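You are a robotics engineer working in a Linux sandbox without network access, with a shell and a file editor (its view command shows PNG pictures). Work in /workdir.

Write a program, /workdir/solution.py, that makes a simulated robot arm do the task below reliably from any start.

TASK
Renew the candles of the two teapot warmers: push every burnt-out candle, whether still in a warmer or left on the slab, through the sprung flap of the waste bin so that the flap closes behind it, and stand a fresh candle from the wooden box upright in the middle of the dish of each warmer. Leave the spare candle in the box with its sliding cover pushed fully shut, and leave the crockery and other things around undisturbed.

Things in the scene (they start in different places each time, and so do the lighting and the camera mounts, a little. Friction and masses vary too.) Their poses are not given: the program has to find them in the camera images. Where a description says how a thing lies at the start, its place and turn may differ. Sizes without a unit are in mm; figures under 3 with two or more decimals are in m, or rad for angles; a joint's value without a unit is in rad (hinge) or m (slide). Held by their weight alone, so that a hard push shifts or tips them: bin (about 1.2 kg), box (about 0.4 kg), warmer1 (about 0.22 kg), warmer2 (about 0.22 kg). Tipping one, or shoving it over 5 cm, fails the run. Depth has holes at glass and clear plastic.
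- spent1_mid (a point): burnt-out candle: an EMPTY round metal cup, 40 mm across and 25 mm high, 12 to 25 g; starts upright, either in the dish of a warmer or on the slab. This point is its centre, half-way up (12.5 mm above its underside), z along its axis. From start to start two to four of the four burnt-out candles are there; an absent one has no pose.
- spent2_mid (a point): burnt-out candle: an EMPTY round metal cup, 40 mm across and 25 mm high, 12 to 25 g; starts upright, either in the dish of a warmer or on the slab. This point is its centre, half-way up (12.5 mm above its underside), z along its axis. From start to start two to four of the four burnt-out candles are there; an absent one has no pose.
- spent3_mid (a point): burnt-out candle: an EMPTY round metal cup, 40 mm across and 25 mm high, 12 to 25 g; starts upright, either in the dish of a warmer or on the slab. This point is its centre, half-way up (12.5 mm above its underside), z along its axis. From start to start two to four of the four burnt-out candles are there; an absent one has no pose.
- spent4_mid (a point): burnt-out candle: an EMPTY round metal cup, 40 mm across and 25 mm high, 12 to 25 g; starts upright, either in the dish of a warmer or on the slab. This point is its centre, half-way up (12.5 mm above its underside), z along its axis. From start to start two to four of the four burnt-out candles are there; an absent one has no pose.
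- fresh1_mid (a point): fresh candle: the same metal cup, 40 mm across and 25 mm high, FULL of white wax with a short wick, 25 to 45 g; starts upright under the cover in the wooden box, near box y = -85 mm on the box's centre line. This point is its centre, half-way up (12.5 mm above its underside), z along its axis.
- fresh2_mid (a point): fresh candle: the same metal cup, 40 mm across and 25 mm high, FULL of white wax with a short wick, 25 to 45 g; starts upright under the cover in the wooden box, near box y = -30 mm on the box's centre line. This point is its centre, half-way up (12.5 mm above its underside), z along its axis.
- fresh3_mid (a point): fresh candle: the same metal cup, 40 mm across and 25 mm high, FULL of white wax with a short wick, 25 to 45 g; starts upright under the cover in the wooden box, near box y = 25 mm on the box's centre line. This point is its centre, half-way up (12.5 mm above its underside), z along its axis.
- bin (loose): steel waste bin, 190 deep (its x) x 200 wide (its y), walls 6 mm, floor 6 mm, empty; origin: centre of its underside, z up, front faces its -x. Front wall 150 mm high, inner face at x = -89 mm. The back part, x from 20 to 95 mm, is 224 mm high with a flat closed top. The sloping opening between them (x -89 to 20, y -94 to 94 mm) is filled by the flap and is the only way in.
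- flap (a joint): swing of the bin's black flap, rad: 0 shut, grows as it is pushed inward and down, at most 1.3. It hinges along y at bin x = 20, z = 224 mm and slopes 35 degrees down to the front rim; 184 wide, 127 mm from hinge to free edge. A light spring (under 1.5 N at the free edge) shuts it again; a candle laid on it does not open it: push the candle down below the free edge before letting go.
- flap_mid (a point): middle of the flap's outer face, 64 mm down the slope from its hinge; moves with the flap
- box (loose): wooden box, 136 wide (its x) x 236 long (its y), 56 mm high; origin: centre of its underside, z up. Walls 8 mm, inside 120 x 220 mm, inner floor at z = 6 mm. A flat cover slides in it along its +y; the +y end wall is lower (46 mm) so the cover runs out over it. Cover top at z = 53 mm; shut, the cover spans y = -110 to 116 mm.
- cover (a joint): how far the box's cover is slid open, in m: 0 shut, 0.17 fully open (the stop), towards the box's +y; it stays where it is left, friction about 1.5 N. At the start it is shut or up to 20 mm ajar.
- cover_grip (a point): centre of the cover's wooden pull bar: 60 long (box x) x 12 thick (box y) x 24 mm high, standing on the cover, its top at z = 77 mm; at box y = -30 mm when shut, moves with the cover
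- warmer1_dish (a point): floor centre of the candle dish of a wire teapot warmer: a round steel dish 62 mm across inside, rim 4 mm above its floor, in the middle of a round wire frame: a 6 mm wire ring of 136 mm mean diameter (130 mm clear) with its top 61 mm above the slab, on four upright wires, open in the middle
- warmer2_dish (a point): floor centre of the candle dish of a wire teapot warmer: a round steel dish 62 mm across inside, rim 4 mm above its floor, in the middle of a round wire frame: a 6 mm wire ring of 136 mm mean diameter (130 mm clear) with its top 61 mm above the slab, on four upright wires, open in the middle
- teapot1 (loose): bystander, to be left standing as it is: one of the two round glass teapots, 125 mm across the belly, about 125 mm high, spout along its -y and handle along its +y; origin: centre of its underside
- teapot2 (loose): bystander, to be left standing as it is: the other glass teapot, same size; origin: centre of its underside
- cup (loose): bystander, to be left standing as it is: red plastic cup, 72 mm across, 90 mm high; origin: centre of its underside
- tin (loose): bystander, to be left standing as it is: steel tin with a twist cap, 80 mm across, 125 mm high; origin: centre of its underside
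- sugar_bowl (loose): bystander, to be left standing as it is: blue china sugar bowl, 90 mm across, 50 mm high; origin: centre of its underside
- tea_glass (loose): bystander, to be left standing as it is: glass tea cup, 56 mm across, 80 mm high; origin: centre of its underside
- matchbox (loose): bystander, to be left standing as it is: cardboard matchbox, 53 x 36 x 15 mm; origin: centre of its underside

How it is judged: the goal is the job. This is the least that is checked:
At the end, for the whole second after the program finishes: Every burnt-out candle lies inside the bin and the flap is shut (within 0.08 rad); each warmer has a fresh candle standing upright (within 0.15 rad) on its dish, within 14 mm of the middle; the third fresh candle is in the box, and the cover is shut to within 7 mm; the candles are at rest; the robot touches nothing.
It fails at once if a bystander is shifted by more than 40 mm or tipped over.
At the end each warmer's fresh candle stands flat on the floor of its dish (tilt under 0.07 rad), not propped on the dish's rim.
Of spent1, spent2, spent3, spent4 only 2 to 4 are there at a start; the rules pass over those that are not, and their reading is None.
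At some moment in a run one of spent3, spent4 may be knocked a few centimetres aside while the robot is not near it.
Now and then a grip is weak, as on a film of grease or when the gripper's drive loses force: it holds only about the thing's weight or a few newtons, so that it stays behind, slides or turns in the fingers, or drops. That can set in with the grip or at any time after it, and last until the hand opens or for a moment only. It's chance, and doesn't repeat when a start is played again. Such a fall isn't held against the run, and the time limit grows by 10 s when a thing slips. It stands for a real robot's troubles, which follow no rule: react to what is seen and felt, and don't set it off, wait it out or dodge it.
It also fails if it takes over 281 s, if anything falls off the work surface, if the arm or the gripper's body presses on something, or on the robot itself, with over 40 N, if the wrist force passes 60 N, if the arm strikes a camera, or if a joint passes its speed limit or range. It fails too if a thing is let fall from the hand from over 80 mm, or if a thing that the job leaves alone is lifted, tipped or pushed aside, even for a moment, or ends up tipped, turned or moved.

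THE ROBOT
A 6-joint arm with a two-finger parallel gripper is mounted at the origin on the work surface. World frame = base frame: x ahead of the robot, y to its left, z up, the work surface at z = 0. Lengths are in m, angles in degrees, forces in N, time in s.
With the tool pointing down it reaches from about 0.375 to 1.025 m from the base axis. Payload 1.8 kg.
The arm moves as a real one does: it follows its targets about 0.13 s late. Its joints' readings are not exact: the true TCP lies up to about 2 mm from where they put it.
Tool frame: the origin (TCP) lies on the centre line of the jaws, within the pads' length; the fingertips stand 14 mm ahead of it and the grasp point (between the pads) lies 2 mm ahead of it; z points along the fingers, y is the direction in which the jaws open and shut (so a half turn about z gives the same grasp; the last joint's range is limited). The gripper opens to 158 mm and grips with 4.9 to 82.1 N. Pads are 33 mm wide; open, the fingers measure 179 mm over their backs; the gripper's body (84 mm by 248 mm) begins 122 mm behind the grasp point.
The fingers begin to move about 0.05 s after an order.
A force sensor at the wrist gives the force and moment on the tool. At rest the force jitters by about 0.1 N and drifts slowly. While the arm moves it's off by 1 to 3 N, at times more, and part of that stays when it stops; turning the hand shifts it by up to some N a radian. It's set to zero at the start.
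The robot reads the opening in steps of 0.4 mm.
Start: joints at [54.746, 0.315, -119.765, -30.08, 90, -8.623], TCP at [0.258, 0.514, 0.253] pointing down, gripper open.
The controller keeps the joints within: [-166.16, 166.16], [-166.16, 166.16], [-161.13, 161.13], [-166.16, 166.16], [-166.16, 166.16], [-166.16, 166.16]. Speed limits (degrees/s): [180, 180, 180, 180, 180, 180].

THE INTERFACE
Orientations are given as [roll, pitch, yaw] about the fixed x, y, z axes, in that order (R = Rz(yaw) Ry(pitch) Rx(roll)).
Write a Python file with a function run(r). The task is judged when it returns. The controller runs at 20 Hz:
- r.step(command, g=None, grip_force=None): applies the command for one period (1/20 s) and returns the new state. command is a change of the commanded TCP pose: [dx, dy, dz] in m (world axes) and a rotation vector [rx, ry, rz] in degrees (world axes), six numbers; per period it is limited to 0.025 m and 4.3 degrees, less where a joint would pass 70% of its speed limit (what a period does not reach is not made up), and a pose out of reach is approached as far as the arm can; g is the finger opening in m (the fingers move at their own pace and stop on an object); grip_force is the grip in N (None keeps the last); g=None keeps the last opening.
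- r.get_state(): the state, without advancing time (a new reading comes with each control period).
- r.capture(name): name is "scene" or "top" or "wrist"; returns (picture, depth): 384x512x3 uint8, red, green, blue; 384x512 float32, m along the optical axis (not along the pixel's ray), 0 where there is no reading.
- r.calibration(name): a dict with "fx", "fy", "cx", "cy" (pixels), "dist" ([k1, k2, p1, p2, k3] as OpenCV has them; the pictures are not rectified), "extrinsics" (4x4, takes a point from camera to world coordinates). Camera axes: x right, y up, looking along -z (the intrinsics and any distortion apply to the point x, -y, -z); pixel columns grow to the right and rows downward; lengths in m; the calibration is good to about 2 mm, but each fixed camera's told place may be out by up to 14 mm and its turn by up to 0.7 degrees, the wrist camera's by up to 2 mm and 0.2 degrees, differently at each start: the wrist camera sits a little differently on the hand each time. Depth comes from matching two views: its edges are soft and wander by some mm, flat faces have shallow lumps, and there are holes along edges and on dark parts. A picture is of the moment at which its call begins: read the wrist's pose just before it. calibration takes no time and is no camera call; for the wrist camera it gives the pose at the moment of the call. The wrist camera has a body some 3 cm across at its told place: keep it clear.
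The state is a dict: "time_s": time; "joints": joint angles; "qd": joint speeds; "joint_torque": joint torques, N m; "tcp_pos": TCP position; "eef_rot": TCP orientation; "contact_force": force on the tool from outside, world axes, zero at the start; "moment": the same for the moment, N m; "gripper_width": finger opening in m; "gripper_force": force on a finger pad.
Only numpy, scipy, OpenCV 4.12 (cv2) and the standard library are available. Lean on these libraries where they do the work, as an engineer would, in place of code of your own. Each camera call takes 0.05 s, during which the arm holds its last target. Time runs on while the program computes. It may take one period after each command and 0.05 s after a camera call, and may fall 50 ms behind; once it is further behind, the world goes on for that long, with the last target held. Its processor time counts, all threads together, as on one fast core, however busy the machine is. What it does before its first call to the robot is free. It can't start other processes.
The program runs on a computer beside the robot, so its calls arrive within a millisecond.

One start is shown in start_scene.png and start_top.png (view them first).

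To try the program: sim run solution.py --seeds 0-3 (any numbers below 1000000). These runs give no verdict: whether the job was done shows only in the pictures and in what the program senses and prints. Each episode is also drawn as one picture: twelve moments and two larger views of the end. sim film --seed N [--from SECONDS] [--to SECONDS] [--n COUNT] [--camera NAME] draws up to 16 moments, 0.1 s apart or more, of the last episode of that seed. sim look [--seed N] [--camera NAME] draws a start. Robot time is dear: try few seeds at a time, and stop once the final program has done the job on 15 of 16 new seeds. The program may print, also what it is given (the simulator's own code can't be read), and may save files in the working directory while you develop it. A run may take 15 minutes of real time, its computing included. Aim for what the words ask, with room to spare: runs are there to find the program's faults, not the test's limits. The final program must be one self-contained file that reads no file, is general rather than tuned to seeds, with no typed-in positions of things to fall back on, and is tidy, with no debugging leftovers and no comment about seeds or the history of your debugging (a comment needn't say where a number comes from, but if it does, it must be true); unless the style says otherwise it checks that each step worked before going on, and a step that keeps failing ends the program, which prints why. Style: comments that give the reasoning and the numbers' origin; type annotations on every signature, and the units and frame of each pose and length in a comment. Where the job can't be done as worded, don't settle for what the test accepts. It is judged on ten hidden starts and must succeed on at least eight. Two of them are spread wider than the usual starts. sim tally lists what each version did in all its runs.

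View /workdir/start_scene.png

View /workdir/start_top.png

```bash
cd /workdir; ls -la; sim --help; nproc; python3 -c "import sys;print(sys.version)"; python3 -c "import matplotlib"
```

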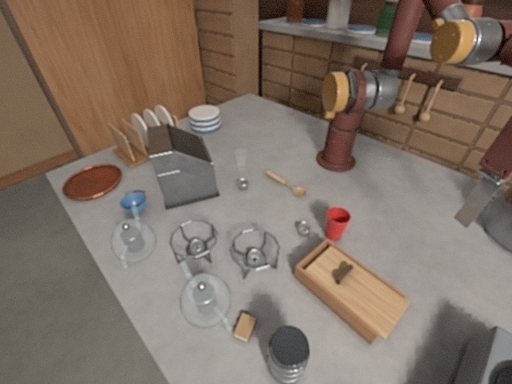

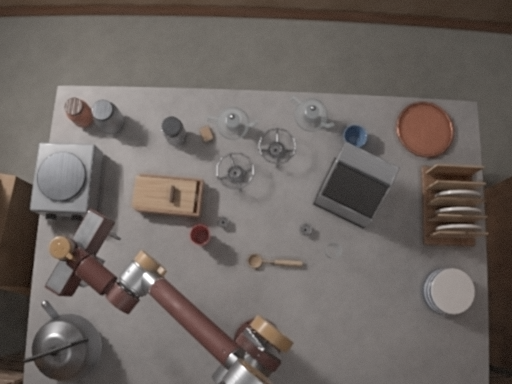

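```text
total 524
drwxr-xr-x  3 agent agent   4096 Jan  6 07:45 .
drwxr-xr-x 23 root  root    4096 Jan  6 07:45 ..
drwxr-xr-x  2 agent agent   4096 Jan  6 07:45 pics
-rw-r--r--  1 agent agent 277108 Jan  1  1970 start_scene.png
-rw-r--r--  1 agent agent 245459 Jan  1  1970 start_top.png
usage: sim [-h] {run,look,film,tally} ...

positional arguments:
  {run,look,film,tally}

options:
  -h, --help            show this help message and exit
4
3.13.15 (main, Aug  5 2026, 12:25:43) [GCC 15.3.0]
Traceback (most recent call last):
  File "<string>", line 1, in <module>
    import matplotlib
ModuleNotFoundError: No module named 'matplotlib'
```

```bash
cd /workdir; for c in run look film tally; do sim $c --help; done; ls pics
```

```text
usage: sim run [-h] [--seeds SEEDS] [--film] program

positional arguments:
  program

options:
  -h, --help     show this help message and exit
  --seeds SEEDS
  --film
usage: sim look [-h] [--seed SEED] [--camera CAMERA]

options:
  -h, --help       show this help message and exit
  --seed SEED
  --camera CAMERA
usage: sim film [-h] [--seed SEED] [--from START] [--to STOP] [--n N]
                [--camera CAMERA]

options:
  -h, --help       show this help message and exit
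  --seed SEED
  --from START
  --to STOP
  --n N
  --camera CAMERA
usage: sim tally [-h] [program]

positional arguments:
  program

options:
  -h, --help  show this help message and exit
```

```bash
cd /workdir; mkdir -p data; cat > grab.py <<'E'
import numpy as np, pickle, os, time
def run(r):
    d={'state':r.get_state()}
    for n in ('scene','top','wrist'):
        d[n]=(r.capture(n), r.calibration(n))
    d['top2']=(r.capture('top'), r.calibration('top'))
    k=len(os.listdir('data'))
    pickle.dump(d,open(f'data/s{k:03d}_{os.getpid()}.pkl','wb'))
    np.set_printoptions(precision=4,suppress=True)
    print(k,d['state'])
    for n in ('scene','top','wrist'): print(n,d[n][1])
E
time sim run grab.py --seeds 0; time sim run grab.py --seeds 1-7 | grep -v '^ *\[' | cut -c1-200; ls data pics
```

```text
seed 0: ran (1.5 s)
  peaks (forces smoothed over 0.04 s; joint_speed as a share of its limit): {'wrist_N': 2.56, 'joint_speed': 0.01}
  printed:
    0 {'time_s': 0.0, 'joints': array([  54.7491,    0.5785, -120.2847,  -29.7432,   90.0044,   -8.6269]), 'qd': array([-0.1702,  0.8773, -1.8992,  1.2576, -0.4808,  0.0083]), 'joint_torque': array([  0.0074, -24.7383,  23.9266,  -5.3018,  -0.0024,   0.0037]), 'tcp_pos': array([0.2539, 0.5087, 0.2437]), 'eef_rot': array([-179.8276,    1.1067,   63.3776]), 'contact_force': array([0., 0., 0.]), 'moment': array([-0.0001, -0.0013,  0.0008]), 'gripper_force': 0.0, 'gripper_width': 0.157976}
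    scene {'fx': 254.7926057511187, 'fy': 254.7926057511187, 'cx': 251.580909859003, 'cy': 192.25422560855682, 'dist': array([-0.0365,  0.    ,  0.    ,  0.    ,  0.    ]), 'extrinsics': array([[-0.7056, -0.4952,  0.5068,  0.901 ],
           [ 0.7084, -0.5072,  0.4908,  0.3999],
           [ 0.0139,  0.7053,  0.7087,  0.6837],
           [ 0.    ,  0.    ,  0.    ,  1.    ]])}
    top {'fx': 485.93803096326155, 'fy': 485.93803096326155, 'cx': 253.10695622267505, 'cy': 193.99363396112494, 'dist': array([-0.1357,  0.    ,  0.    ,  0.    ,  0.    ]), 'extrinsics': array([[-0.025 ,  0.9763, -0.2148,  0.1772],
           [-0.9997, -0.025 ,  0.0026,  0.0153],
           [-0.0029,  0.2148,  0.9767,  1.7724],
           [ 0.    ,  0.    ,  0.    ,  1.    ]])}
    wrist {'fx': 272.89681014257076, 'fy': 272.89681014257076, 'cx': 253.34214560015778, 'cy': 196.01432931318425, 'dist': array([-0.0065,  0.    ,  0.    ,  0.    ,  0.    ]), 'extrinsics': array([[ 0.8942,  0.4357,  0.103 ,  0.2768],
           [-0.4477,  0.8719,  0.1982,  0.5814],
           [-0.0034, -0.2233,  0.9747,  0.4557],
           [ 0.    ,  0.    ,  0.    ,  1.    ]])}
1 run
seed 1: ran (1.5 s)
  peaks (forces smoothed over 0.04 s; joint_speed as a share of its limit): {'wrist_N': 2.56, 'joint_speed': 0.01}
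  printed:
    3 {'time_s': 0.0, 'joints': array([  54.7509,    0.5801, -120.2871,  -29.7449,   90.0049,   -8.6223]), 'qd': array([-0.315 ,  0.9793, -1.8683,  1.336 , -0.078 ,  0.1909]), 'joint_torque': array([ 
    scene {'fx': 254.7926057511187, 'fy': 254.7926057511187, 'cx': 251.580909859003, 'cy': 192.25422560855682, 'dist': array([-0.0365,  0.    ,  0.    ,  0.    ,  0.    ]), 'extrinsics': array([[-0.67
    top {'fx': 485.93803096326155, 'fy': 485.93803096326155, 'cx': 253.10695622267505, 'cy': 193.99363396112494, 'dist': array([-0.1357,  0.    ,  0.    ,  0.    ,  0.    ]), 'extrinsics': array([[-0.
    wrist {'fx': 272.89681014257076, 'fy': 272.89681014257076, 'cx': 253.34214560015778, 'cy': 196.01432931318425, 'dist': array([-0.0065,  0.    ,  0.    ,  0.    ,  0.    ]), 'extrinsics': array([[ 
seed 2: ran (1.5 s)
  peaks (forces smoothed over 0.04 s; joint_speed as a share of its limit): {'wrist_N': 2.56, 'joint_speed': 0.01}
  printed:
    2 {'time_s': 0.0, 'joints': array([  54.7532,    0.5802, -120.286 ,  -29.7434,   90.003 ,   -8.6209]), 'qd': array([-0.3411,  0.8487, -1.5565,  1.4202, -0.1794, -0.1456]), 'joint_torque': array([ 
    scene {'fx': 254.7926057511187, 'fy': 254.7926057511187, 'cx': 251.580909859003, 'cy': 192.25422560855682, 'dist': array([-0.0365,  0.    ,  0.    ,  0.    ,  0.    ]), 'extrinsics': array([[-0.70
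    top {'fx': 485.93803096326155, 'fy': 485.93803096326155, 'cx': 253.10695622267505, 'cy': 193.99363396112494, 'dist': array([-0.1357,  0.    ,  0.    ,  0.    ,  0.    ]), 'extrinsics': array([[-0.
    wrist {'fx': 272.89681014257076, 'fy': 272.89681014257076, 'cx': 253.34214560015778, 'cy': 196.01432931318425, 'dist': array([-0.0065,  0.    ,  0.    ,  0.    ,  0.    ]), 'extrinsics': array([[ 
seed 3: ran (1.5 s)
  peaks (forces smoothed over 0.04 s; joint_speed as a share of its limit): {'wrist_N': 2.56, 'joint_speed': 0.01}
  printed:
    1 {'time_s': 0.0, 'joints': array([  54.7515,    0.5798, -120.2877,  -29.7435,   90.0072,   -8.6232]), 'qd': array([-0.3755,  1.047 , -1.6667,  1.4619, -0.3476, -0.0964]), 'joint_torque': array([ 
    scene {'fx': 254.7926057511187, 'fy': 254.7926057511187, 'cx': 251.580909859003, 'cy': 192.25422560855682, 'dist': array([-0.0365,  0.    ,  0.    ,  0.    ,  0.    ]), 'extrinsics': array([[-0.69
    top {'fx': 485.93803096326155, 'fy': 485.93803096326155, 'cx': 253.10695622267505, 'cy': 193.99363396112494, 'dist': array([-0.1357,  0.    ,  0.    ,  0.    ,  0.    ]), 'extrinsics': array([[ 0.
    wrist {'fx': 272.89681014257076, 'fy': 272.89681014257076, 'cx': 253.34214560015778, 'cy': 196.01432931318425, 'dist': array([-0.0065,  0.    ,  0.    ,  0.    ,  0.    ]), 'extrinsics': array([[ 
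seed 4: ran (1.5 s)
  peaks (forces smoothed over 0.04 s; joint_speed as a share of its limit): {'wrist_N': 2.56, 'joint_speed': 0.01}
  printed:
    4 {'time_s': 0.0, 'joints': array([  54.7513,    0.5802, -120.2865,  -29.7422,   90.0052,   -8.6233]), 'qd': array([-0.2978,  0.992 , -1.7491,  1.2513, -0.4029,  0.0581]), 'joint_torque': array([ 
    scene {'fx': 254.7926057511187, 'fy': 254.7926057511187, 'cx': 251.580909859003, 'cy': 192.25422560855682, 'dist': array([-0.0365,  0.    ,  0.    ,  0.    ,  0.    ]), 'extrinsics': array([[-0.67
    top {'fx': 485.93803096326155, 'fy': 485.93803096326155, 'cx': 253.10695622267505, 'cy': 193.99363396112494, 'dist': array([-0.1357,  0.    ,  0.    ,  0.    ,  0.    ]), 'extrinsics': array([[ 0.
    wrist {'fx': 272.89681014257076, 'fy': 272.89681014257076, 'cx': 253.34214560015778, 'cy': 196.01432931318425, 'dist': array([-0.0065,  0.    ,  0.    ,  0.    ,  0.    ]), 'extrinsics': array([[ 
seed 5: ran (1.5 s)
  peaks (forces smoothed over 0.04 s; joint_speed as a share of its limit): {'wrist_N': 2.56, 'joint_speed': 0.01}
  printed:
    5 {'time_s': 0.0, 'joints': array([  54.7516,    0.5783, -120.2869,  -29.7462,   90.0056,   -8.6255]), 'qd': array([-0.218 ,  1.1633, -1.7916,  1.1579, -0.2418,  0.005 ]), 'joint_torque': array([ 
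    scene {'fx': 254.7926057511187, 'fy': 254.7926057511187, 'cx': 251.580909859003, 'cy': 192.25422560855682, 'dist': array([-0.0365,  0.    ,  0.    ,  0.    ,  0.    ]), 'extrinsics': array([[-0.72
    top {'fx': 485.93803096326155, 'fy': 485.93803096326155, 'cx': 253.10695622267505, 'cy': 193.99363396112494, 'dist': array([-0.1357,  0.    ,  0.    ,  0.    ,  0.    ]), 'extrinsics': array([[-0.
    wrist {'fx': 272.89681014257076, 'fy': 272.89681014257076, 'cx': 253.34214560015778, 'cy': 196.01432931318425, 'dist': array([-0.0065,  0.    ,  0.    ,  0.    ,  0.    ]), 'extrinsics': array([[ 
seed 6: ran (1.5 s)
  peaks (forces smoothed over 0.04 s; joint_speed as a share of its limit): {'wrist_N': 2.56, 'joint_speed': 0.01}
  printed:
    7 {'time_s': 0.0, 'joints': array([  54.749 ,    0.5781, -120.287 ,  -29.7443,   90.0024,   -8.6212]), 'qd': array([-0.388 ,  1.1229, -1.6742,  1.2348, -0.3733,  0.0737]), 'joint_torque': array([ 
    scene {'fx': 254.7926057511187, 'fy': 254.7926057511187, 'cx': 251.580909859003, 'cy': 192.25422560855682, 'dist': array([-0.0365,  0.    ,  0.    ,  0.    ,  0.    ]), 'extrinsics': array([[-0.69
    top {'fx': 485.93803096326155, 'fy': 485.93803096326155, 'cx': 253.10695622267505, 'cy': 193.99363396112494, 'dist': array([-0.1357,  0.    ,  0.    ,  0.    ,  0.    ]), 'extrinsics': array([[ 0.
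    wrist {'fx': 272.89681014257076, 'fy': 272.89681014257076, 'cx': 253.34214560015778, 'cy': 196.01432931318425, 'dist': array([-0.0065,  0.    ,  0.    ,  0.    ,  0.    ]), 'extrinsics': array([[ 
seed 7: ran (1.5 s)
  peaks (forces smoothed over 0.04 s; joint_speed as a share of its limit): {'wrist_N': 2.56, 'joint_speed': 0.01}
  printed:
    6 {'time_s': 0.0, 'joints': array([  54.7496,    0.5802, -120.2874,  -29.7468,   90.0053,   -8.6249]), 'qd': array([-0.3584,  0.9503, -1.6785,  1.3636, -0.1327, -0.1127]), 'joint_torque': array([ 
    scene {'fx': 254.7926057511187, 'fy': 254.7926057511187, 'cx': 251.580909859003, 'cy': 192.25422560855682, 'dist': array([-0.0365,  0.    ,  0.    ,  0.    ,  0.    ]), 'extrinsics': array([[-0.69
    top {'fx': 485.93803096326155, 'fy': 485.93803096326155, 'cx': 253.10695622267505, 'cy': 193.99363396112494, 'dist': array([-0.1357,  0.    ,  0.    ,  0.    ,  0.    ]), 'extrinsics': array([[ 0.
    wrist {'fx': 272.89681014257076, 'fy': 272.89681014257076, 'cx': 253.34214560015778, 'cy': 196.01432931318425, 'dist': array([-0.0065,  0.    ,  0.    ,  0.    ,  0.    ]), 'extrinsics': array([[ 
7 run
data:
s000_881.pkl
s001_1072.pkl
s002_1073.pkl
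s003_1075.pkl
s004_1074.pkl
s005_1800.pkl
s006_1804.pkl
s007_1803.pkl

pics:

real	0m2.936s
user	0m0.019s
sys	0m0.008s

real	0m7.004s
user	0m0.022s
sys	0m0.009s
```

```bash
cd /workdir; cat > v1.py <<'E'
import pickle,glob,numpy as np,cv2
fs=sorted(glob.glob('data/s*.pkl'))
order=[0,3,2,1,4,5,7,6]
D=[pickle.load(open(fs[i],'rb')) for i in order]
for i,d in enumerate(D): pickle.dump(d,open(f'data/start{i}.pk','wb'))
def cloud(dep,c):
    u,v=np.meshgrid(np.arange(512),np.arange(384))
    K=np.array([[c['fx'],0,c['cx']],[0,c['fy'],c['cy']],[0,0,1]])
    n=cv2.undistortPoints(np.stack([u,v],-1).reshape(-1,1,2).astype(float),K,c['dist']).reshape(384,512,2)
    P=np.stack([n[...,0]*dep,-n[...,1]*dep,-dep],-1)
    return P@c['extrinsics'][:3,:3].T+c['extrinsics'][:3,3]
ims=[cv2.resize(d['top'][0][0][60:340,60:460,::-1],None,fx=1.6,fy=1.6,interpolation=cv2.INTER_CUBIC) for d in D]
cv2.imwrite('pics/a.png',np.vstack([np.hstack(ims[1:4]),np.hstack(ims[4:7])]))
d=D[0];rows=[]
for n in('top','scene','wrist'):
    (im,dep),c=d[n];z=cloud(dep,c)[...,2]
    h=cv2.applyColorMap(np.clip((z+.02)/.15*255,0,255).astype(np.uint8),cv2.COLORMAP_TURBO);h[dep==0]=0
    rows.append(np.vstack([im[...,::-1],h]))
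cv2.imwrite('pics/b.png',np.hstack(rows))
E
python3 v1.py
```

View /workdir/pics/a.png

View /workdir/pics/b.png

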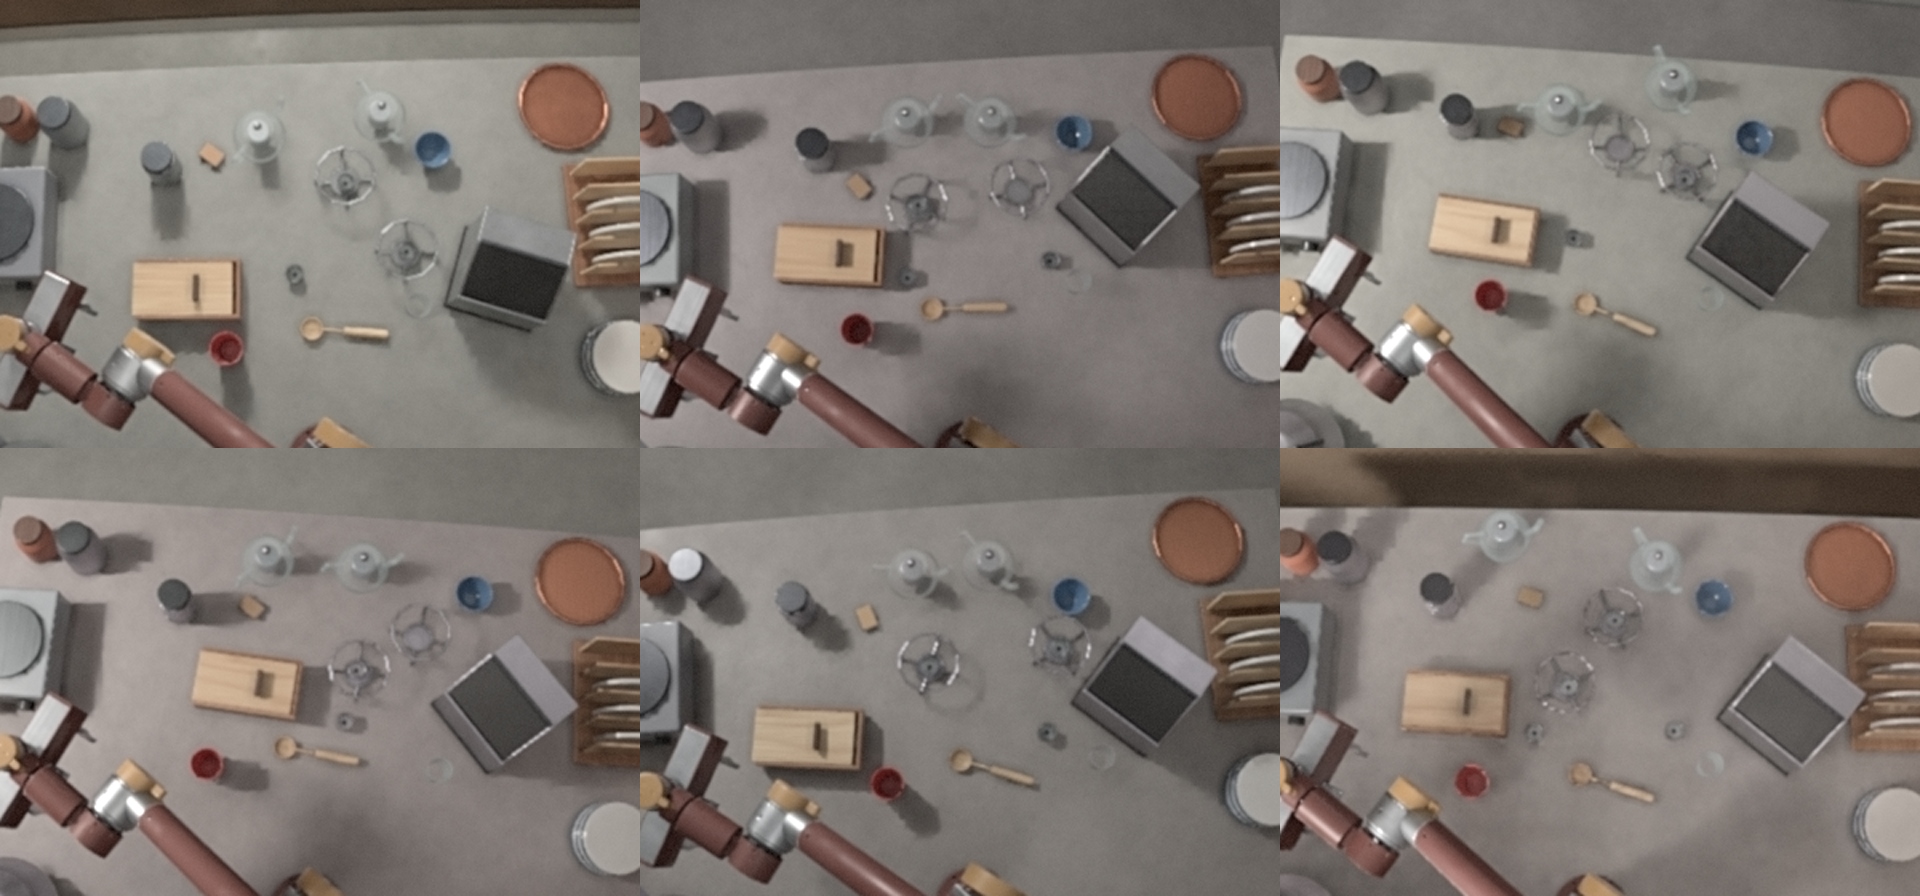

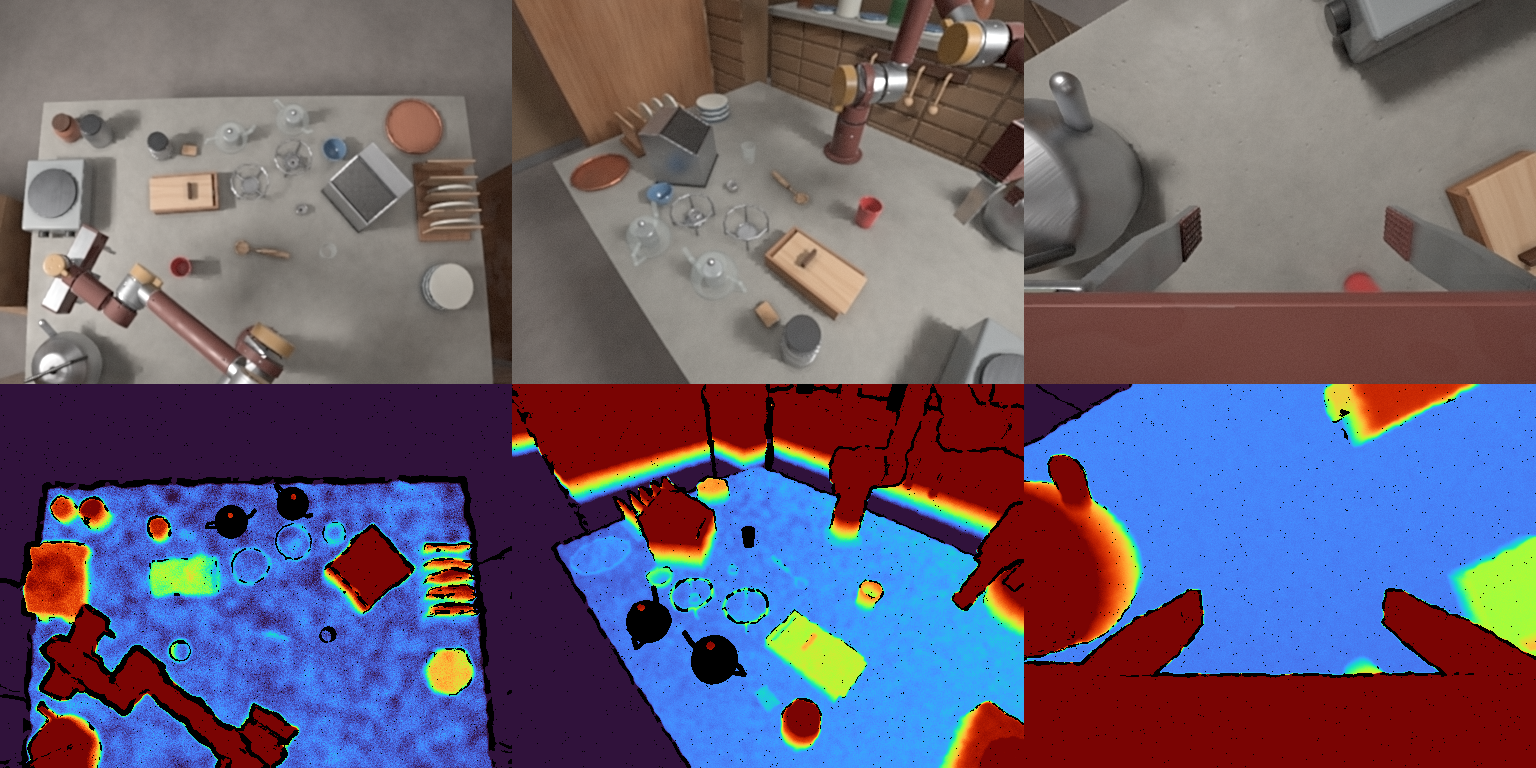

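```bash
cd /workdir; cat > surv.py <<'E'
import numpy as np, pickle, os, time
from scipy.spatial.transform import Rotation as Ro
def run(r):
    np.set_printoptions(precision=4,suppress=True,linewidth=200)
    for i in range(15):
        s=r.step([0]*6)
        if i%3==0: print(s['time_s'],s['tcp_pos'],s['eef_rot'],s['contact_force'])
    cp=s['tcp_pos'].copy(); cR=Ro.from_euler('xyz',s['eef_rot'],degrees=True)
    shots=[]
    def go(p,yaw,v=.3,log=False,g=None):
        nonlocal cp,cR
        R=Ro.from_euler('xyz',[180,0,yaw],degrees=True)
        d=np.array(p)-cp; w=(R*cR.inv()).as_rotvec(degrees=True)
        n=int(max(np.linalg.norm(d)/v*1.5,np.linalg.norm(w)/50*1.5,.4)*20)
        t=np.linspace(0,1,n+1); u=np.diff(3*t**2-2*t**3)
        for k in u: s=r.step(np.r_[d*k,w*k],g=g)
        cp=np.array(p);cR=R
        for i in range(12):
            s=r.step([0]*6)
            if log and i%2==0: print('   ',s['tcp_pos']-cp,s['eef_rot'],s['contact_force'])
        print(s['time_s'],p,s['tcp_pos']-cp,s['eef_rot'],s['joints'].round(0),s['contact_force'],s['gripper_width'])
        c=r.calibration('wrist'); shots.append((r.get_state(),c,r.capture('wrist')))
    top=(r.capture('top'),r.calibration('top'))
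    go([.3,.5,.33],60)
    go([.55,.25,.33],0,log=True)
    go([.58,0,.33],0)
    go([.55,-.25,.33],0)
    go([.65,-.05,.25],0)
    go([.65,.0,.16],0,g=.06,log=True)
    go([.55,.05,.16],0,g=.04)
    go([.6,.22,.18],0,g=.0)
    pickle.dump((top,shots),open(f'data/w_{time.time_ns()}.pkl','wb'))
E
time sim run surv.py --seeds 2; ls data pics
```

```text
seed 2: ran (15.1 s)
  peaks (forces smoothed over 0.04 s; joint_speed as a share of its limit): {'wrist_N': 5.2, 'joint_speed': 0.2}
  printed:
    0.05 [0.2533 0.5076 0.2421] [-179.8093    1.3139   63.3647] [-0.4527 -0.8383 -2.8574]
    0.2 [0.2538 0.5084 0.2433] [-179.827     1.1503   63.37  ] [-0.1301 -0.089  -0.5891]
    0.35 [0.2539 0.5086 0.2435] [-179.8308    1.1219   63.3737] [-0.0395 -0.3326 -0.2082]
    0.5 [0.2536 0.5081 0.2428] [-179.8175    1.2169   63.3706] [-0.093 -0.657 -1.478]
    0.65 [0.2534 0.5079 0.2425] [-179.8096    1.2584   63.3691] [-0.2094 -0.6262 -1.9941]
    1.85 [0.3, 0.5, 0.33] [0.0034 0.0052 0.0082] [179.8244  -1.0305  60.0165] [  51.   -3. -111.  -19.   90.   -9.] [-0.175 -0.541 -1.495] 0.157976
        [0.0012 0.0066 0.0089] [179.8017  -1.0511   0.4436] [ 0.1736 -1.0497 -0.9144]
        [0.0028 0.0056 0.0087] [179.818   -1.024    0.0853] [-0.3202 -0.5779 -0.8994]
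        [0.003  0.0058 0.0088] [179.833   -1.0326   0.0402] [-0.2798 -0.3686 -1.0019]
        [0.0032 0.0057 0.0089] [179.8086  -1.045    0.0255] [-0.1058 -0.6898 -1.2066]
        [0.0033 0.0056 0.0088] [179.7994  -1.0464   0.0229] [-0.3731 -0.5373 -1.0685]
        [0.0033 0.0057 0.0088] [179.7995  -1.0441   0.0243] [-0.3643 -0.5302 -1.1206]
    4.3 [0.55, 0.25, 0.33] [0.0033 0.0056 0.0088] [179.7953  -1.0459   0.0204] [  17.   -0. -108.  -19.   90.   17.] [-0.2631 -0.6336 -1.1   ] 0.157976
    6.2 [0.58, 0, 0.33] [0.0038 0.0056 0.0091] [179.8186  -1.1262   0.0007] [  -8.   -4. -112.  -19.   90.   -8.] [-0.2633 -0.4427 -1.1833] 0.157976
    8.1 [0.55, -0.25, 0.33] [0.0042 0.0058 0.0094] [179.8186  -1.1918   0.0204] [ -32.   -1. -109.  -19.   90.  -32.] [-0.2059 -0.5901 -1.0282] 0.157976
    9.9 [0.65, -0.05, 0.25] [0.0039 0.0053 0.0091] [179.8331  -1.1434  -0.0281] [ -11.    9. -109.  -30.   90.  -11.] [-0.3839 -0.6726 -1.2757] 0.157976
        [0.0054 0.0021 0.0172] [179.9064  -1.1079   0.0852] [-0.5016  0.781  -3.0489]
        [0.0048 0.0053 0.0103] [179.8501  -1.0673   0.0746] [-0.6795 -0.0285 -2.9194]
        [0.007  0.0051 0.0123] [179.7669  -1.4895   0.0203] [ 0.3318 -0.0176 -0.2231]
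        [0.0059 0.0052 0.0109] [179.7783  -1.3565  -0.0011] [-0.6374 -0.8616 -1.2974]
        [0.0051 0.0054 0.0103] [179.7939  -1.2844   0.0063] [-0.3758 -0.5506 -1.0533]
        [0.0048 0.0053 0.01  ] [179.7903  -1.2504  -0.0032] [-0.2305 -0.7718 -1.2439]
    11.05 [0.65, 0.0, 0.16] [0.0046 0.0054 0.0098] [179.8003  -1.2336  -0.0003] [  -7.   16. -115.  -43.   90.   -7.] [-0.3197 -0.5368 -1.0745] 0.059976
    12.25 [0.55, 0.05, 0.16] [0.0039 0.0053 0.0088] [179.8189  -1.1033  -0.0237] [  -3.    6. -129.  -46.   90.   -3.] [-0.0929 -0.6125 -1.4366] 0.039984
    13.75 [0.6, 0.22, 0.18] [0.0039 0.0054 0.0092] [179.8004  -1.1635  -0.0083] [  13.   13. -116.  -40.   90.   13.] [-0.2412 -0.6561 -1.202 ] 0.000392
seed 2 drawn, picture: /workdir/pics/film_9_2.png
1 run
data:
s000_881.pkl
s001_1072.pkl
s002_1073.pkl
s003_1075.pkl
s004_1074.pkl
s005_1800.pkl
s006_1804.pkl
s007_1803.pkl
start0.pk
start1.pk
start2.pk
start3.pk
start4.pk
start5.pk
start6.pk
start7.pk
w_1799221669326454253.pkl

pics:
a.png
b.png
film_9_2.png

real	0m9.708s
user	0m0.021s
sys	0m0.008s
```

```bash
cd /workdir; cat > u.py <<'E'
import pickle,glob,numpy as np,cv2
from scipy.spatial.transform import Rotation as Ro
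np.set_printoptions(precision=4,suppress=True,linewidth=200)
def cloud(dep,c):
    u,v=np.meshgrid(np.arange(512),np.arange(384))
    K=np.array([[c['fx'],0,c['cx']],[0,c['fy'],c['cy']],[0,0,1]])
    n=cv2.undistortPoints(np.stack([u,v],-1).reshape(-1,1,2).astype(float),K,c['dist']).reshape(384,512,2)
    P=np.stack([n[...,0]*dep,-n[...,1]*dep,-dep],-1)
    return P@c['extrinsics'][:3,:3].T+c['extrinsics'][:3,3]
def hcol(z,dep,lo=-.01,hi=.08):
    h=cv2.applyColorMap(np.clip((z-lo)/(hi-lo)*255,0,255).astype(np.uint8),cv2.COLORMAP_TURBO);h[dep==0]=0
    return h
E
cat > v2.py <<'E'
from u import *
top,sh=pickle.load(open(sorted(glob.glob('data/w_*'))[-1],'rb'))
rows=[]
for s,c,(im,dep) in sh[1:]:
    P=cloud(dep,c)
    rows.append(np.vstack([im[...,::-1],hcol(P[...,2],dep)]))
    R=Ro.from_euler('xyz',s['eef_rot'],degrees=True).as_matrix()
    print((c['extrinsics'][:3,3]-s['tcp_pos'])@R, (R.T@c['extrinsics'][:3,:3]).ravel())
    m=(abs(P[...,2])<.006)&(dep>0);Q=P[m];A=np.c_[Q[:,:2]-s['tcp_pos'][:2],np.ones(len(Q))];k=np.linalg.lstsq(A,Q[:,2],rcond=None)[0];print(' plane',k,np.std(Q[:,2]-A@k))
cv2.imwrite('pics/a.png',np.hstack(rows[:3]))
cv2.imwrite('pics/b.png',np.hstack(rows[3:]))
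s,c,(im,dep)=sh[1]
R=Ro.from_euler('xyz',s['eef_rot'],degrees=True).as_matrix()
T=(cloud(dep,c)[dep>0]-s['tcp_pos'])@R
for z in np.arange(-.13,.02,.01):
    m=(T[:,2]>z)&(T[:,2]<z+.01)&(T[:,1]>.05)
    if m.sum():print(round(z,3),m.sum(),np.percentile(T[m,0],[1,99]),np.percentile(T[m,1],[1,50,99]))
E
python3 v2.py
```

View /workdir/pics/a.png

View /workdir/pics/b.png

View /workdir/pics/film_9_2.png

```text
[ 0.0712 -0.0127 -0.2134] [ 0.0006  0.9788  0.2046  1.     -0.0006  0.0003  0.0004  0.2046 -0.9788]
 plane [ 0.0031 -0.0004  0.0027] 0.0011089320656437185
[ 0.0712 -0.0127 -0.2134] [ 0.0006  0.9788  0.2046  1.     -0.0006  0.0003  0.0004  0.2046 -0.9788]
 plane [ 0.0028 -0.0018  0.0027] 0.0011048975776845763
[ 0.0712 -0.0127 -0.2134] [ 0.0005  0.9789  0.2046  1.     -0.0006  0.0003  0.0005  0.2046 -0.9789]
 plane [ 0.002  -0.0028  0.0028] 0.0011463108349664573
[ 0.0712 -0.0127 -0.2134] [ 0.0005  0.9788  0.2046  1.     -0.0006  0.0002  0.0004  0.2046 -0.9788]
 plane [ 0.0026 -0.0021  0.0026] 0.000989133050937206
[ 0.0712 -0.0127 -0.2134] [ 0.0005  0.9788  0.2046  1.     -0.0006  0.0003  0.0004  0.2046 -0.9788]
 plane [ 0.0025 -0.0019  0.0023] 0.0009081815663760749
[ 0.0712 -0.0127 -0.2134] [ 0.0006  0.9789  0.2045  1.     -0.0006  0.0003  0.0004  0.2045 -0.9789]
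 plane [ 0.0028 -0.0014  0.0021] 0.0009460224499490599
[ 0.0712 -0.0127 -0.2134] [ 0.0005  0.9789  0.2046  1.     -0.0006  0.0003  0.0004  0.2046 -0.9789]
 plane [ 0.0031 -0.0006  0.0023] 0.0009025444153788034
-0.13 151 [0.0154 0.0206] [0.0524 0.08   0.0834]
-0.12 359 [0.01   0.0185] [0.0546 0.0828 0.0911]
-0.11 603 [0.0044 0.0164] [0.0634 0.0834 0.0924]
-0.1 641 [-0.0016  0.0164] [0.0756 0.0841 0.0941]
-0.09 602 [-0.0065  0.0168] [0.0819 0.085  0.0986]
-0.08 608 [-0.0115  0.0163] [0.0848 0.0861 0.1012]
-0.07 762 [-0.0152  0.0165] [0.084  0.0862 0.1   ]
-0.06 655 [-0.0195  0.0165] [0.0825 0.0843 0.1079]
-0.05 545 [-0.022   0.0163] [0.0811 0.0828 0.1004]
-0.04 468 [-0.028   0.0161] [0.0791 0.0816 0.1089]
-0.03 348 [-0.0339  0.0159] [0.0783 0.0795 0.1049]
-0.02 294 [-0.029   0.0163] [0.078  0.0791 0.1071]
-0.01 221 [-0.0288  0.0162] [0.0778 0.0788 0.0985]
-0.0 154 [-0.033   0.0156] [0.0784 0.0793 0.1132]
0.01 38 [-0.0551  0.0139] [0.0798 0.0825 0.1272]
```

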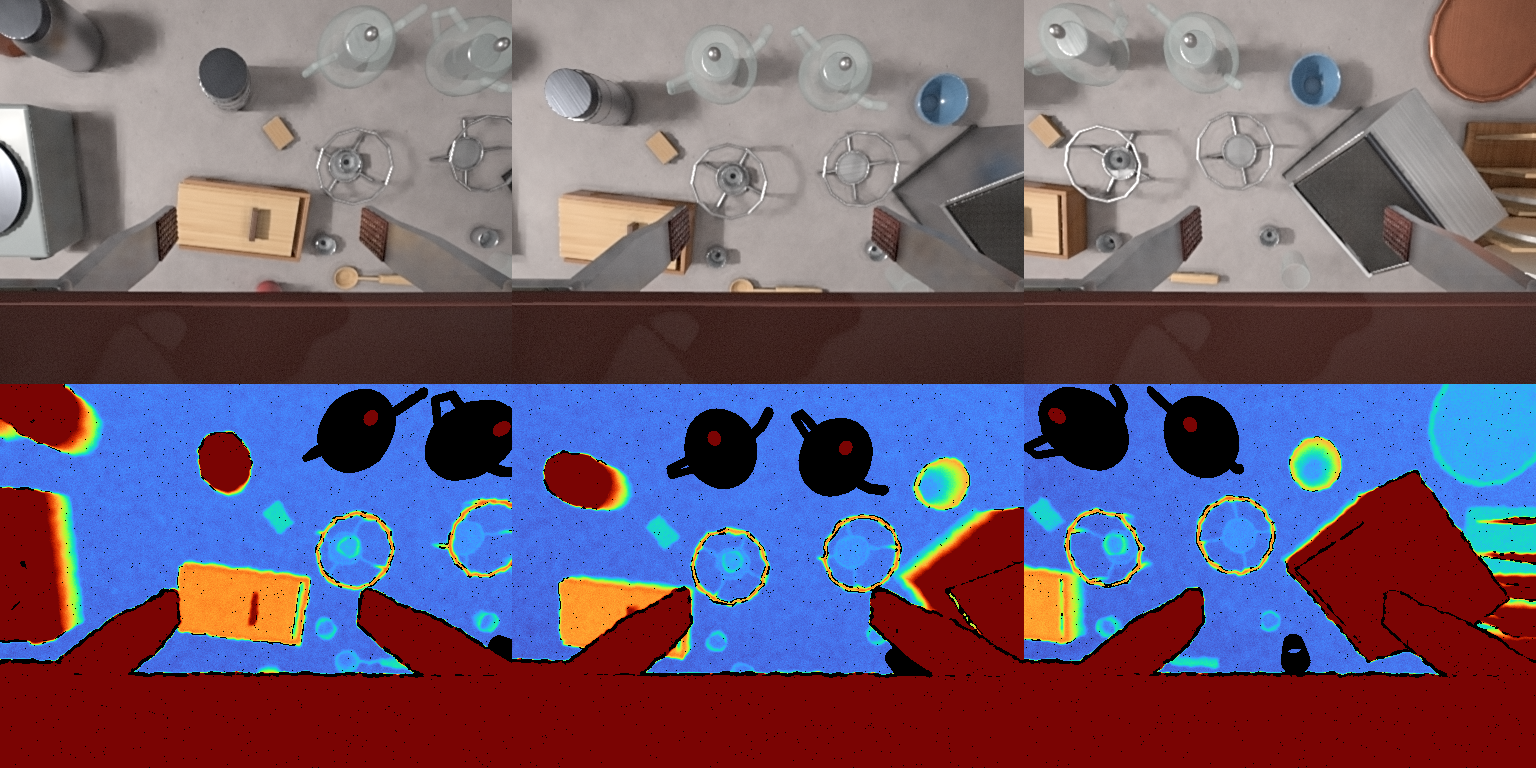

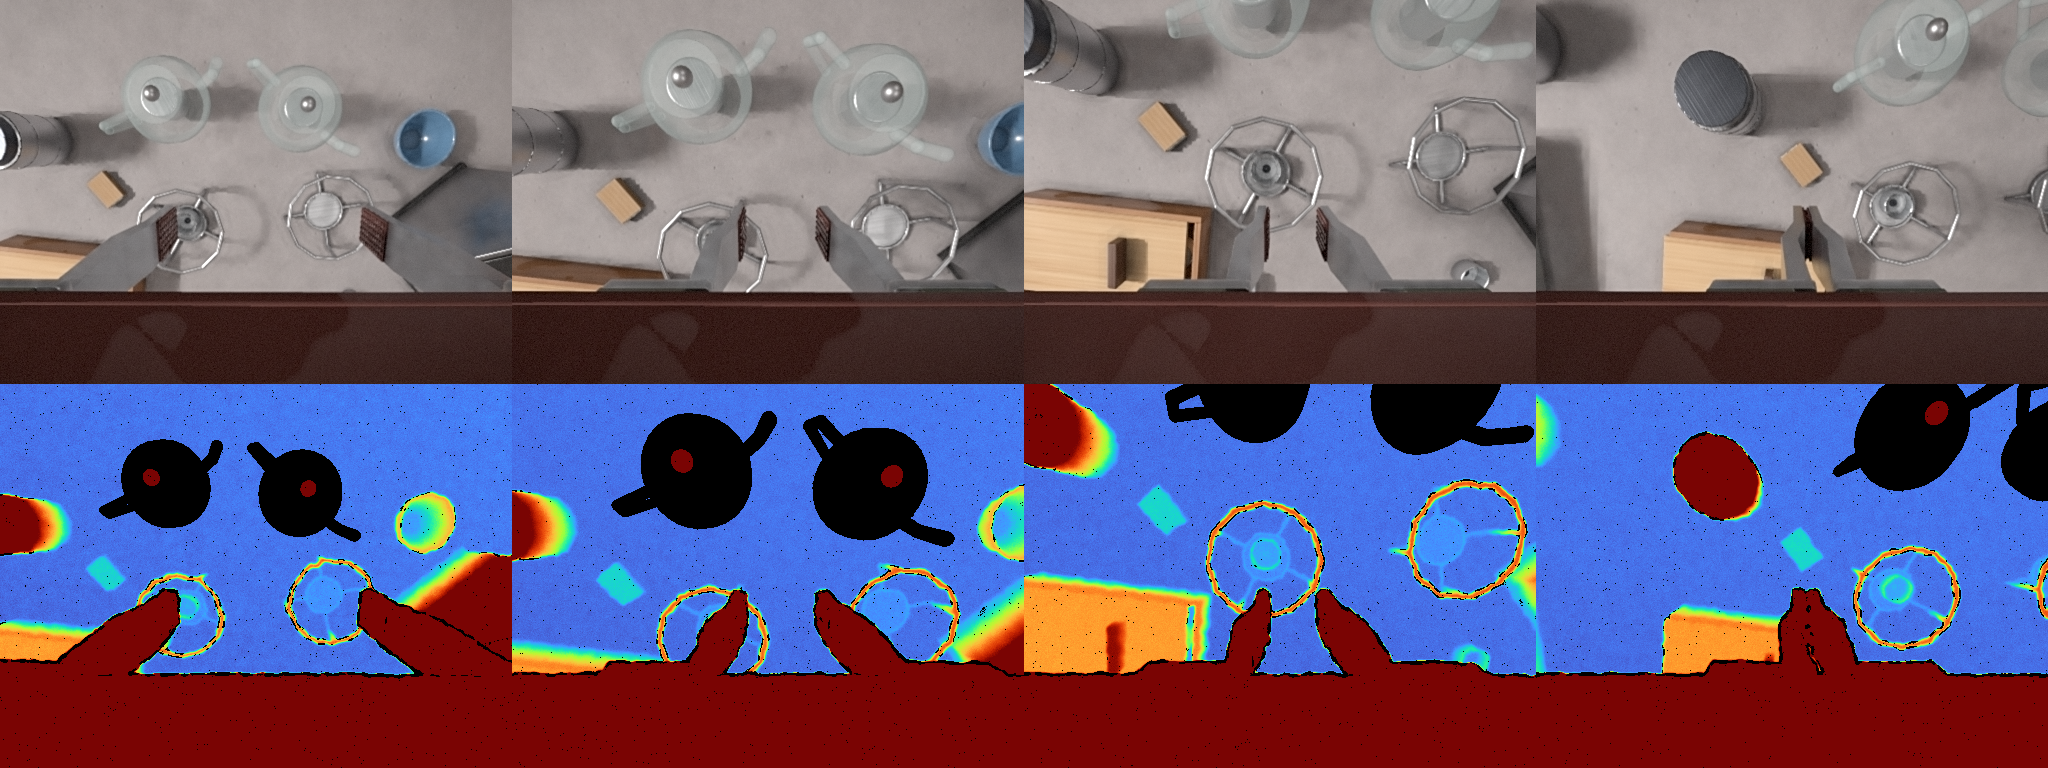

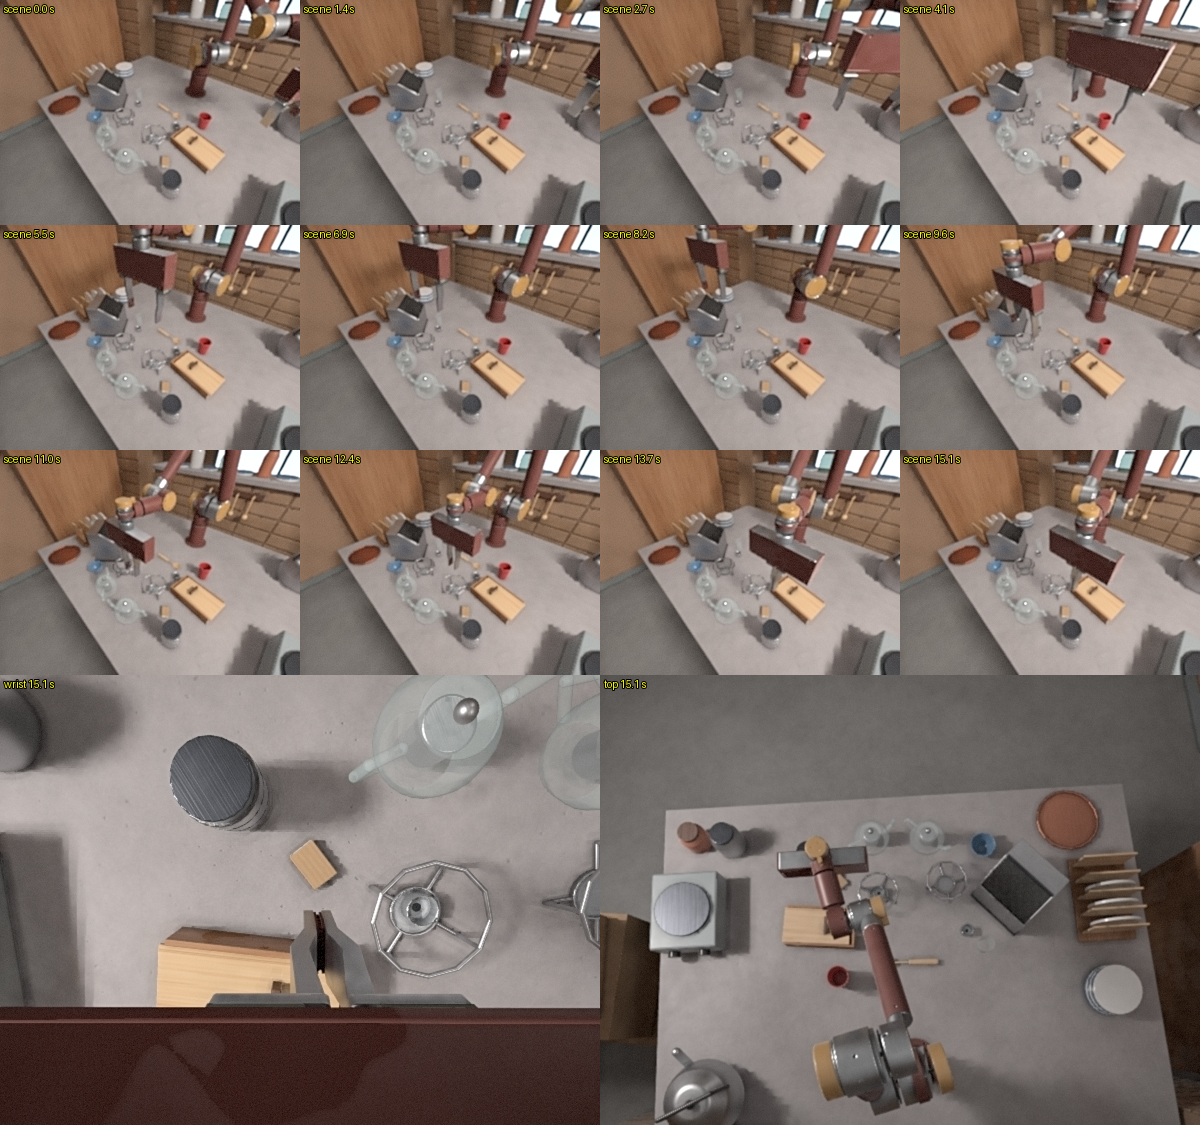

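```bash
cd /workdir; cat > v3.py <<'E'
from u import *
top,sh=pickle.load(open(sorted(glob.glob('data/w_*'))[-1],'rb'))
for k in (5,6,7):
  s,c,(im,dep)=sh[k]
  R=Ro.from_euler('xyz',s['eef_rot'],degrees=True).as_matrix()
  T=(cloud(dep,c)[dep>0]-s['tcp_pos'])@R
  print(s['gripper_width'])
  for z in np.arange(-.14,.02,.01):
    m=(T[:,2]>z)&(T[:,2]<z+.01)&(abs(T[:,0]-.016)<.003)
    if m.sum():print(round(z,3),m.sum(),np.percentile(T[m,1],[1,99]))
def crop(k,u,v,h=40,hi=.04):
    s,c,(im,dep)=sh[k];P=cloud(dep,c)
    a=im[v-h:v+h,u-h:u+h,::-1];b=hcol(P[...,2],dep,-.0,hi)[v-h:v+h,u-h:u+h]
    return cv2.resize(np.vstack([a,b]),(400,800),interpolation=cv2.INTER_NEAREST)
cv2.imwrite('pics/a.png',np.hstack([crop(6,241,172),crop(6,418,156),crop(3,245,236,25),crop(1,325,243,25),crop(6,160,235,50,.08)]))
s,c,(im,dep)=sh[6];P=cloud(dep,c)
print((P[172,215:268,2]*1000).round().astype(int));print((P[156,385:450,2]*1000).round().astype(int))
print((P[250,70:200,2]*1000).round().astype(int))
s,c,(im,dep)=sh[3];P=cloud(dep,c)
print((P[236,228:262,2]*1000).round().astype(int))
E
python3 v3.py
```

View /workdir/pics/a.png

```text
0.059976
-0.13 188 [-0.1047  0.0783]
-0.12 516 [-0.0855  0.0772]
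-0.11 522 [-0.0472  0.0447]
-0.1 413 [-0.044   0.0452]
-0.09 312 [-0.0452  0.0464]
-0.08 231 [-0.046   0.0467]
-0.07 230 [-0.0466  0.0465]
-0.06 202 [-0.0447  0.0462]
-0.05 151 [-0.0429  0.0442]
-0.04 105 [-0.0402  0.0431]
-0.03 115 [-0.0386  0.0395]
-0.02 78 [-0.0384  0.0381]
-0.01 57 [-0.0392  0.0397]
0.0 30 [-0.0382  0.0399]
0.01 5 [-0.0393  0.0341]
0.039984
-0.13 131 [-0.0991  0.08  ]
-0.12 405 [-0.0663  0.0683]
-0.11 526 [-0.0347  0.0346]
-0.1 397 [-0.0348  0.0349]
-0.09 311 [-0.0353  0.0364]
-0.08 248 [-0.0361  0.0368]
-0.07 230 [-0.0365  0.0365]
-0.06 186 [-0.0355  0.0365]
-0.05 153 [-0.0325  0.0354]
-0.04 119 [-0.0297  0.031 ]
-0.03 101 [-0.0287  0.0301]
-0.02 73 [-0.0286  0.0292]
-0.01 64 [-0.0276  0.0297]
0.0 42 [-0.0281  0.0298]
0.01 7 [-0.0244  0.0295]
0.000392
-0.13 91 [-0.1013  0.0725]
-0.12 369 [-0.0679  0.0456]
-0.11 509 [-0.0315  0.0238]
-0.1 370 [-0.0152  0.0151]
-0.09 284 [-0.016   0.0161]
-0.08 233 [-0.0168  0.0163]
-0.07 210 [-0.0169  0.0174]
-0.06 177 [-0.0149  0.0157]
-0.05 140 [-0.0127  0.0149]
-0.04 114 [-0.0103  0.0101]
-0.03 96 [-0.0094  0.0097]
-0.02 99 [-0.0093  0.0094]
-0.01 77 [-0.0091  0.0099]
0.0 42 [-0.009   0.0105]
0.01 11 [-0.0087  0.0095]
[  2   1   5   8   7   8   7   6   6   6   9  15  20  17  15  12  10  10  10  10  10  10  10   8  10   9  10  10  10  10  10   9  10   8   8   9  10  10  11  11  14 383   8   5   6   5   6   7   8
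   8   7   6   2]
[48 57 61 62 60 43 20 11 10  9  8  7  7  6  8  8  6  6  7  6  6  6  7  4  6  6  7  7  7  6  7  8  8  7  7  6  7  8  8  6  7  6  7  8  7  7  8  8  7  6  6  8  8  8 10 10  7  7  4  4  2  2  1  3  2]
[ 55  53  54  55  54  55  55  54  54  55  56  57  62  71  77  79  77  79  79  78  78  77  77  75  72  72  68  67  65  64  62  60  58  55  53  55  54  52  53  53  54  54  54  55  53  53  55  54  54
  54  53  54  54  53  54  54  55  55  54 383  54  55  54  55  53  55  54  54  56  54  54  54  54  55  54  54  54  54  54  54  54  53  55  54  54  54  53  54  54  53  52  50  43  36  31  30  31  32
  34  43  54  58  58  56  56  52  48  41  35  30  24  17  10   5   3   1   1   1   1   1   0   2   2   2   3   1   2   1   1   2]
[ 2  1  2  2  2  2  3  1  4  5  8  6  3  5  5  6  7  6  7  6  6  5  6  5  6  7 11 11  8  2  1  2  3  2]
```

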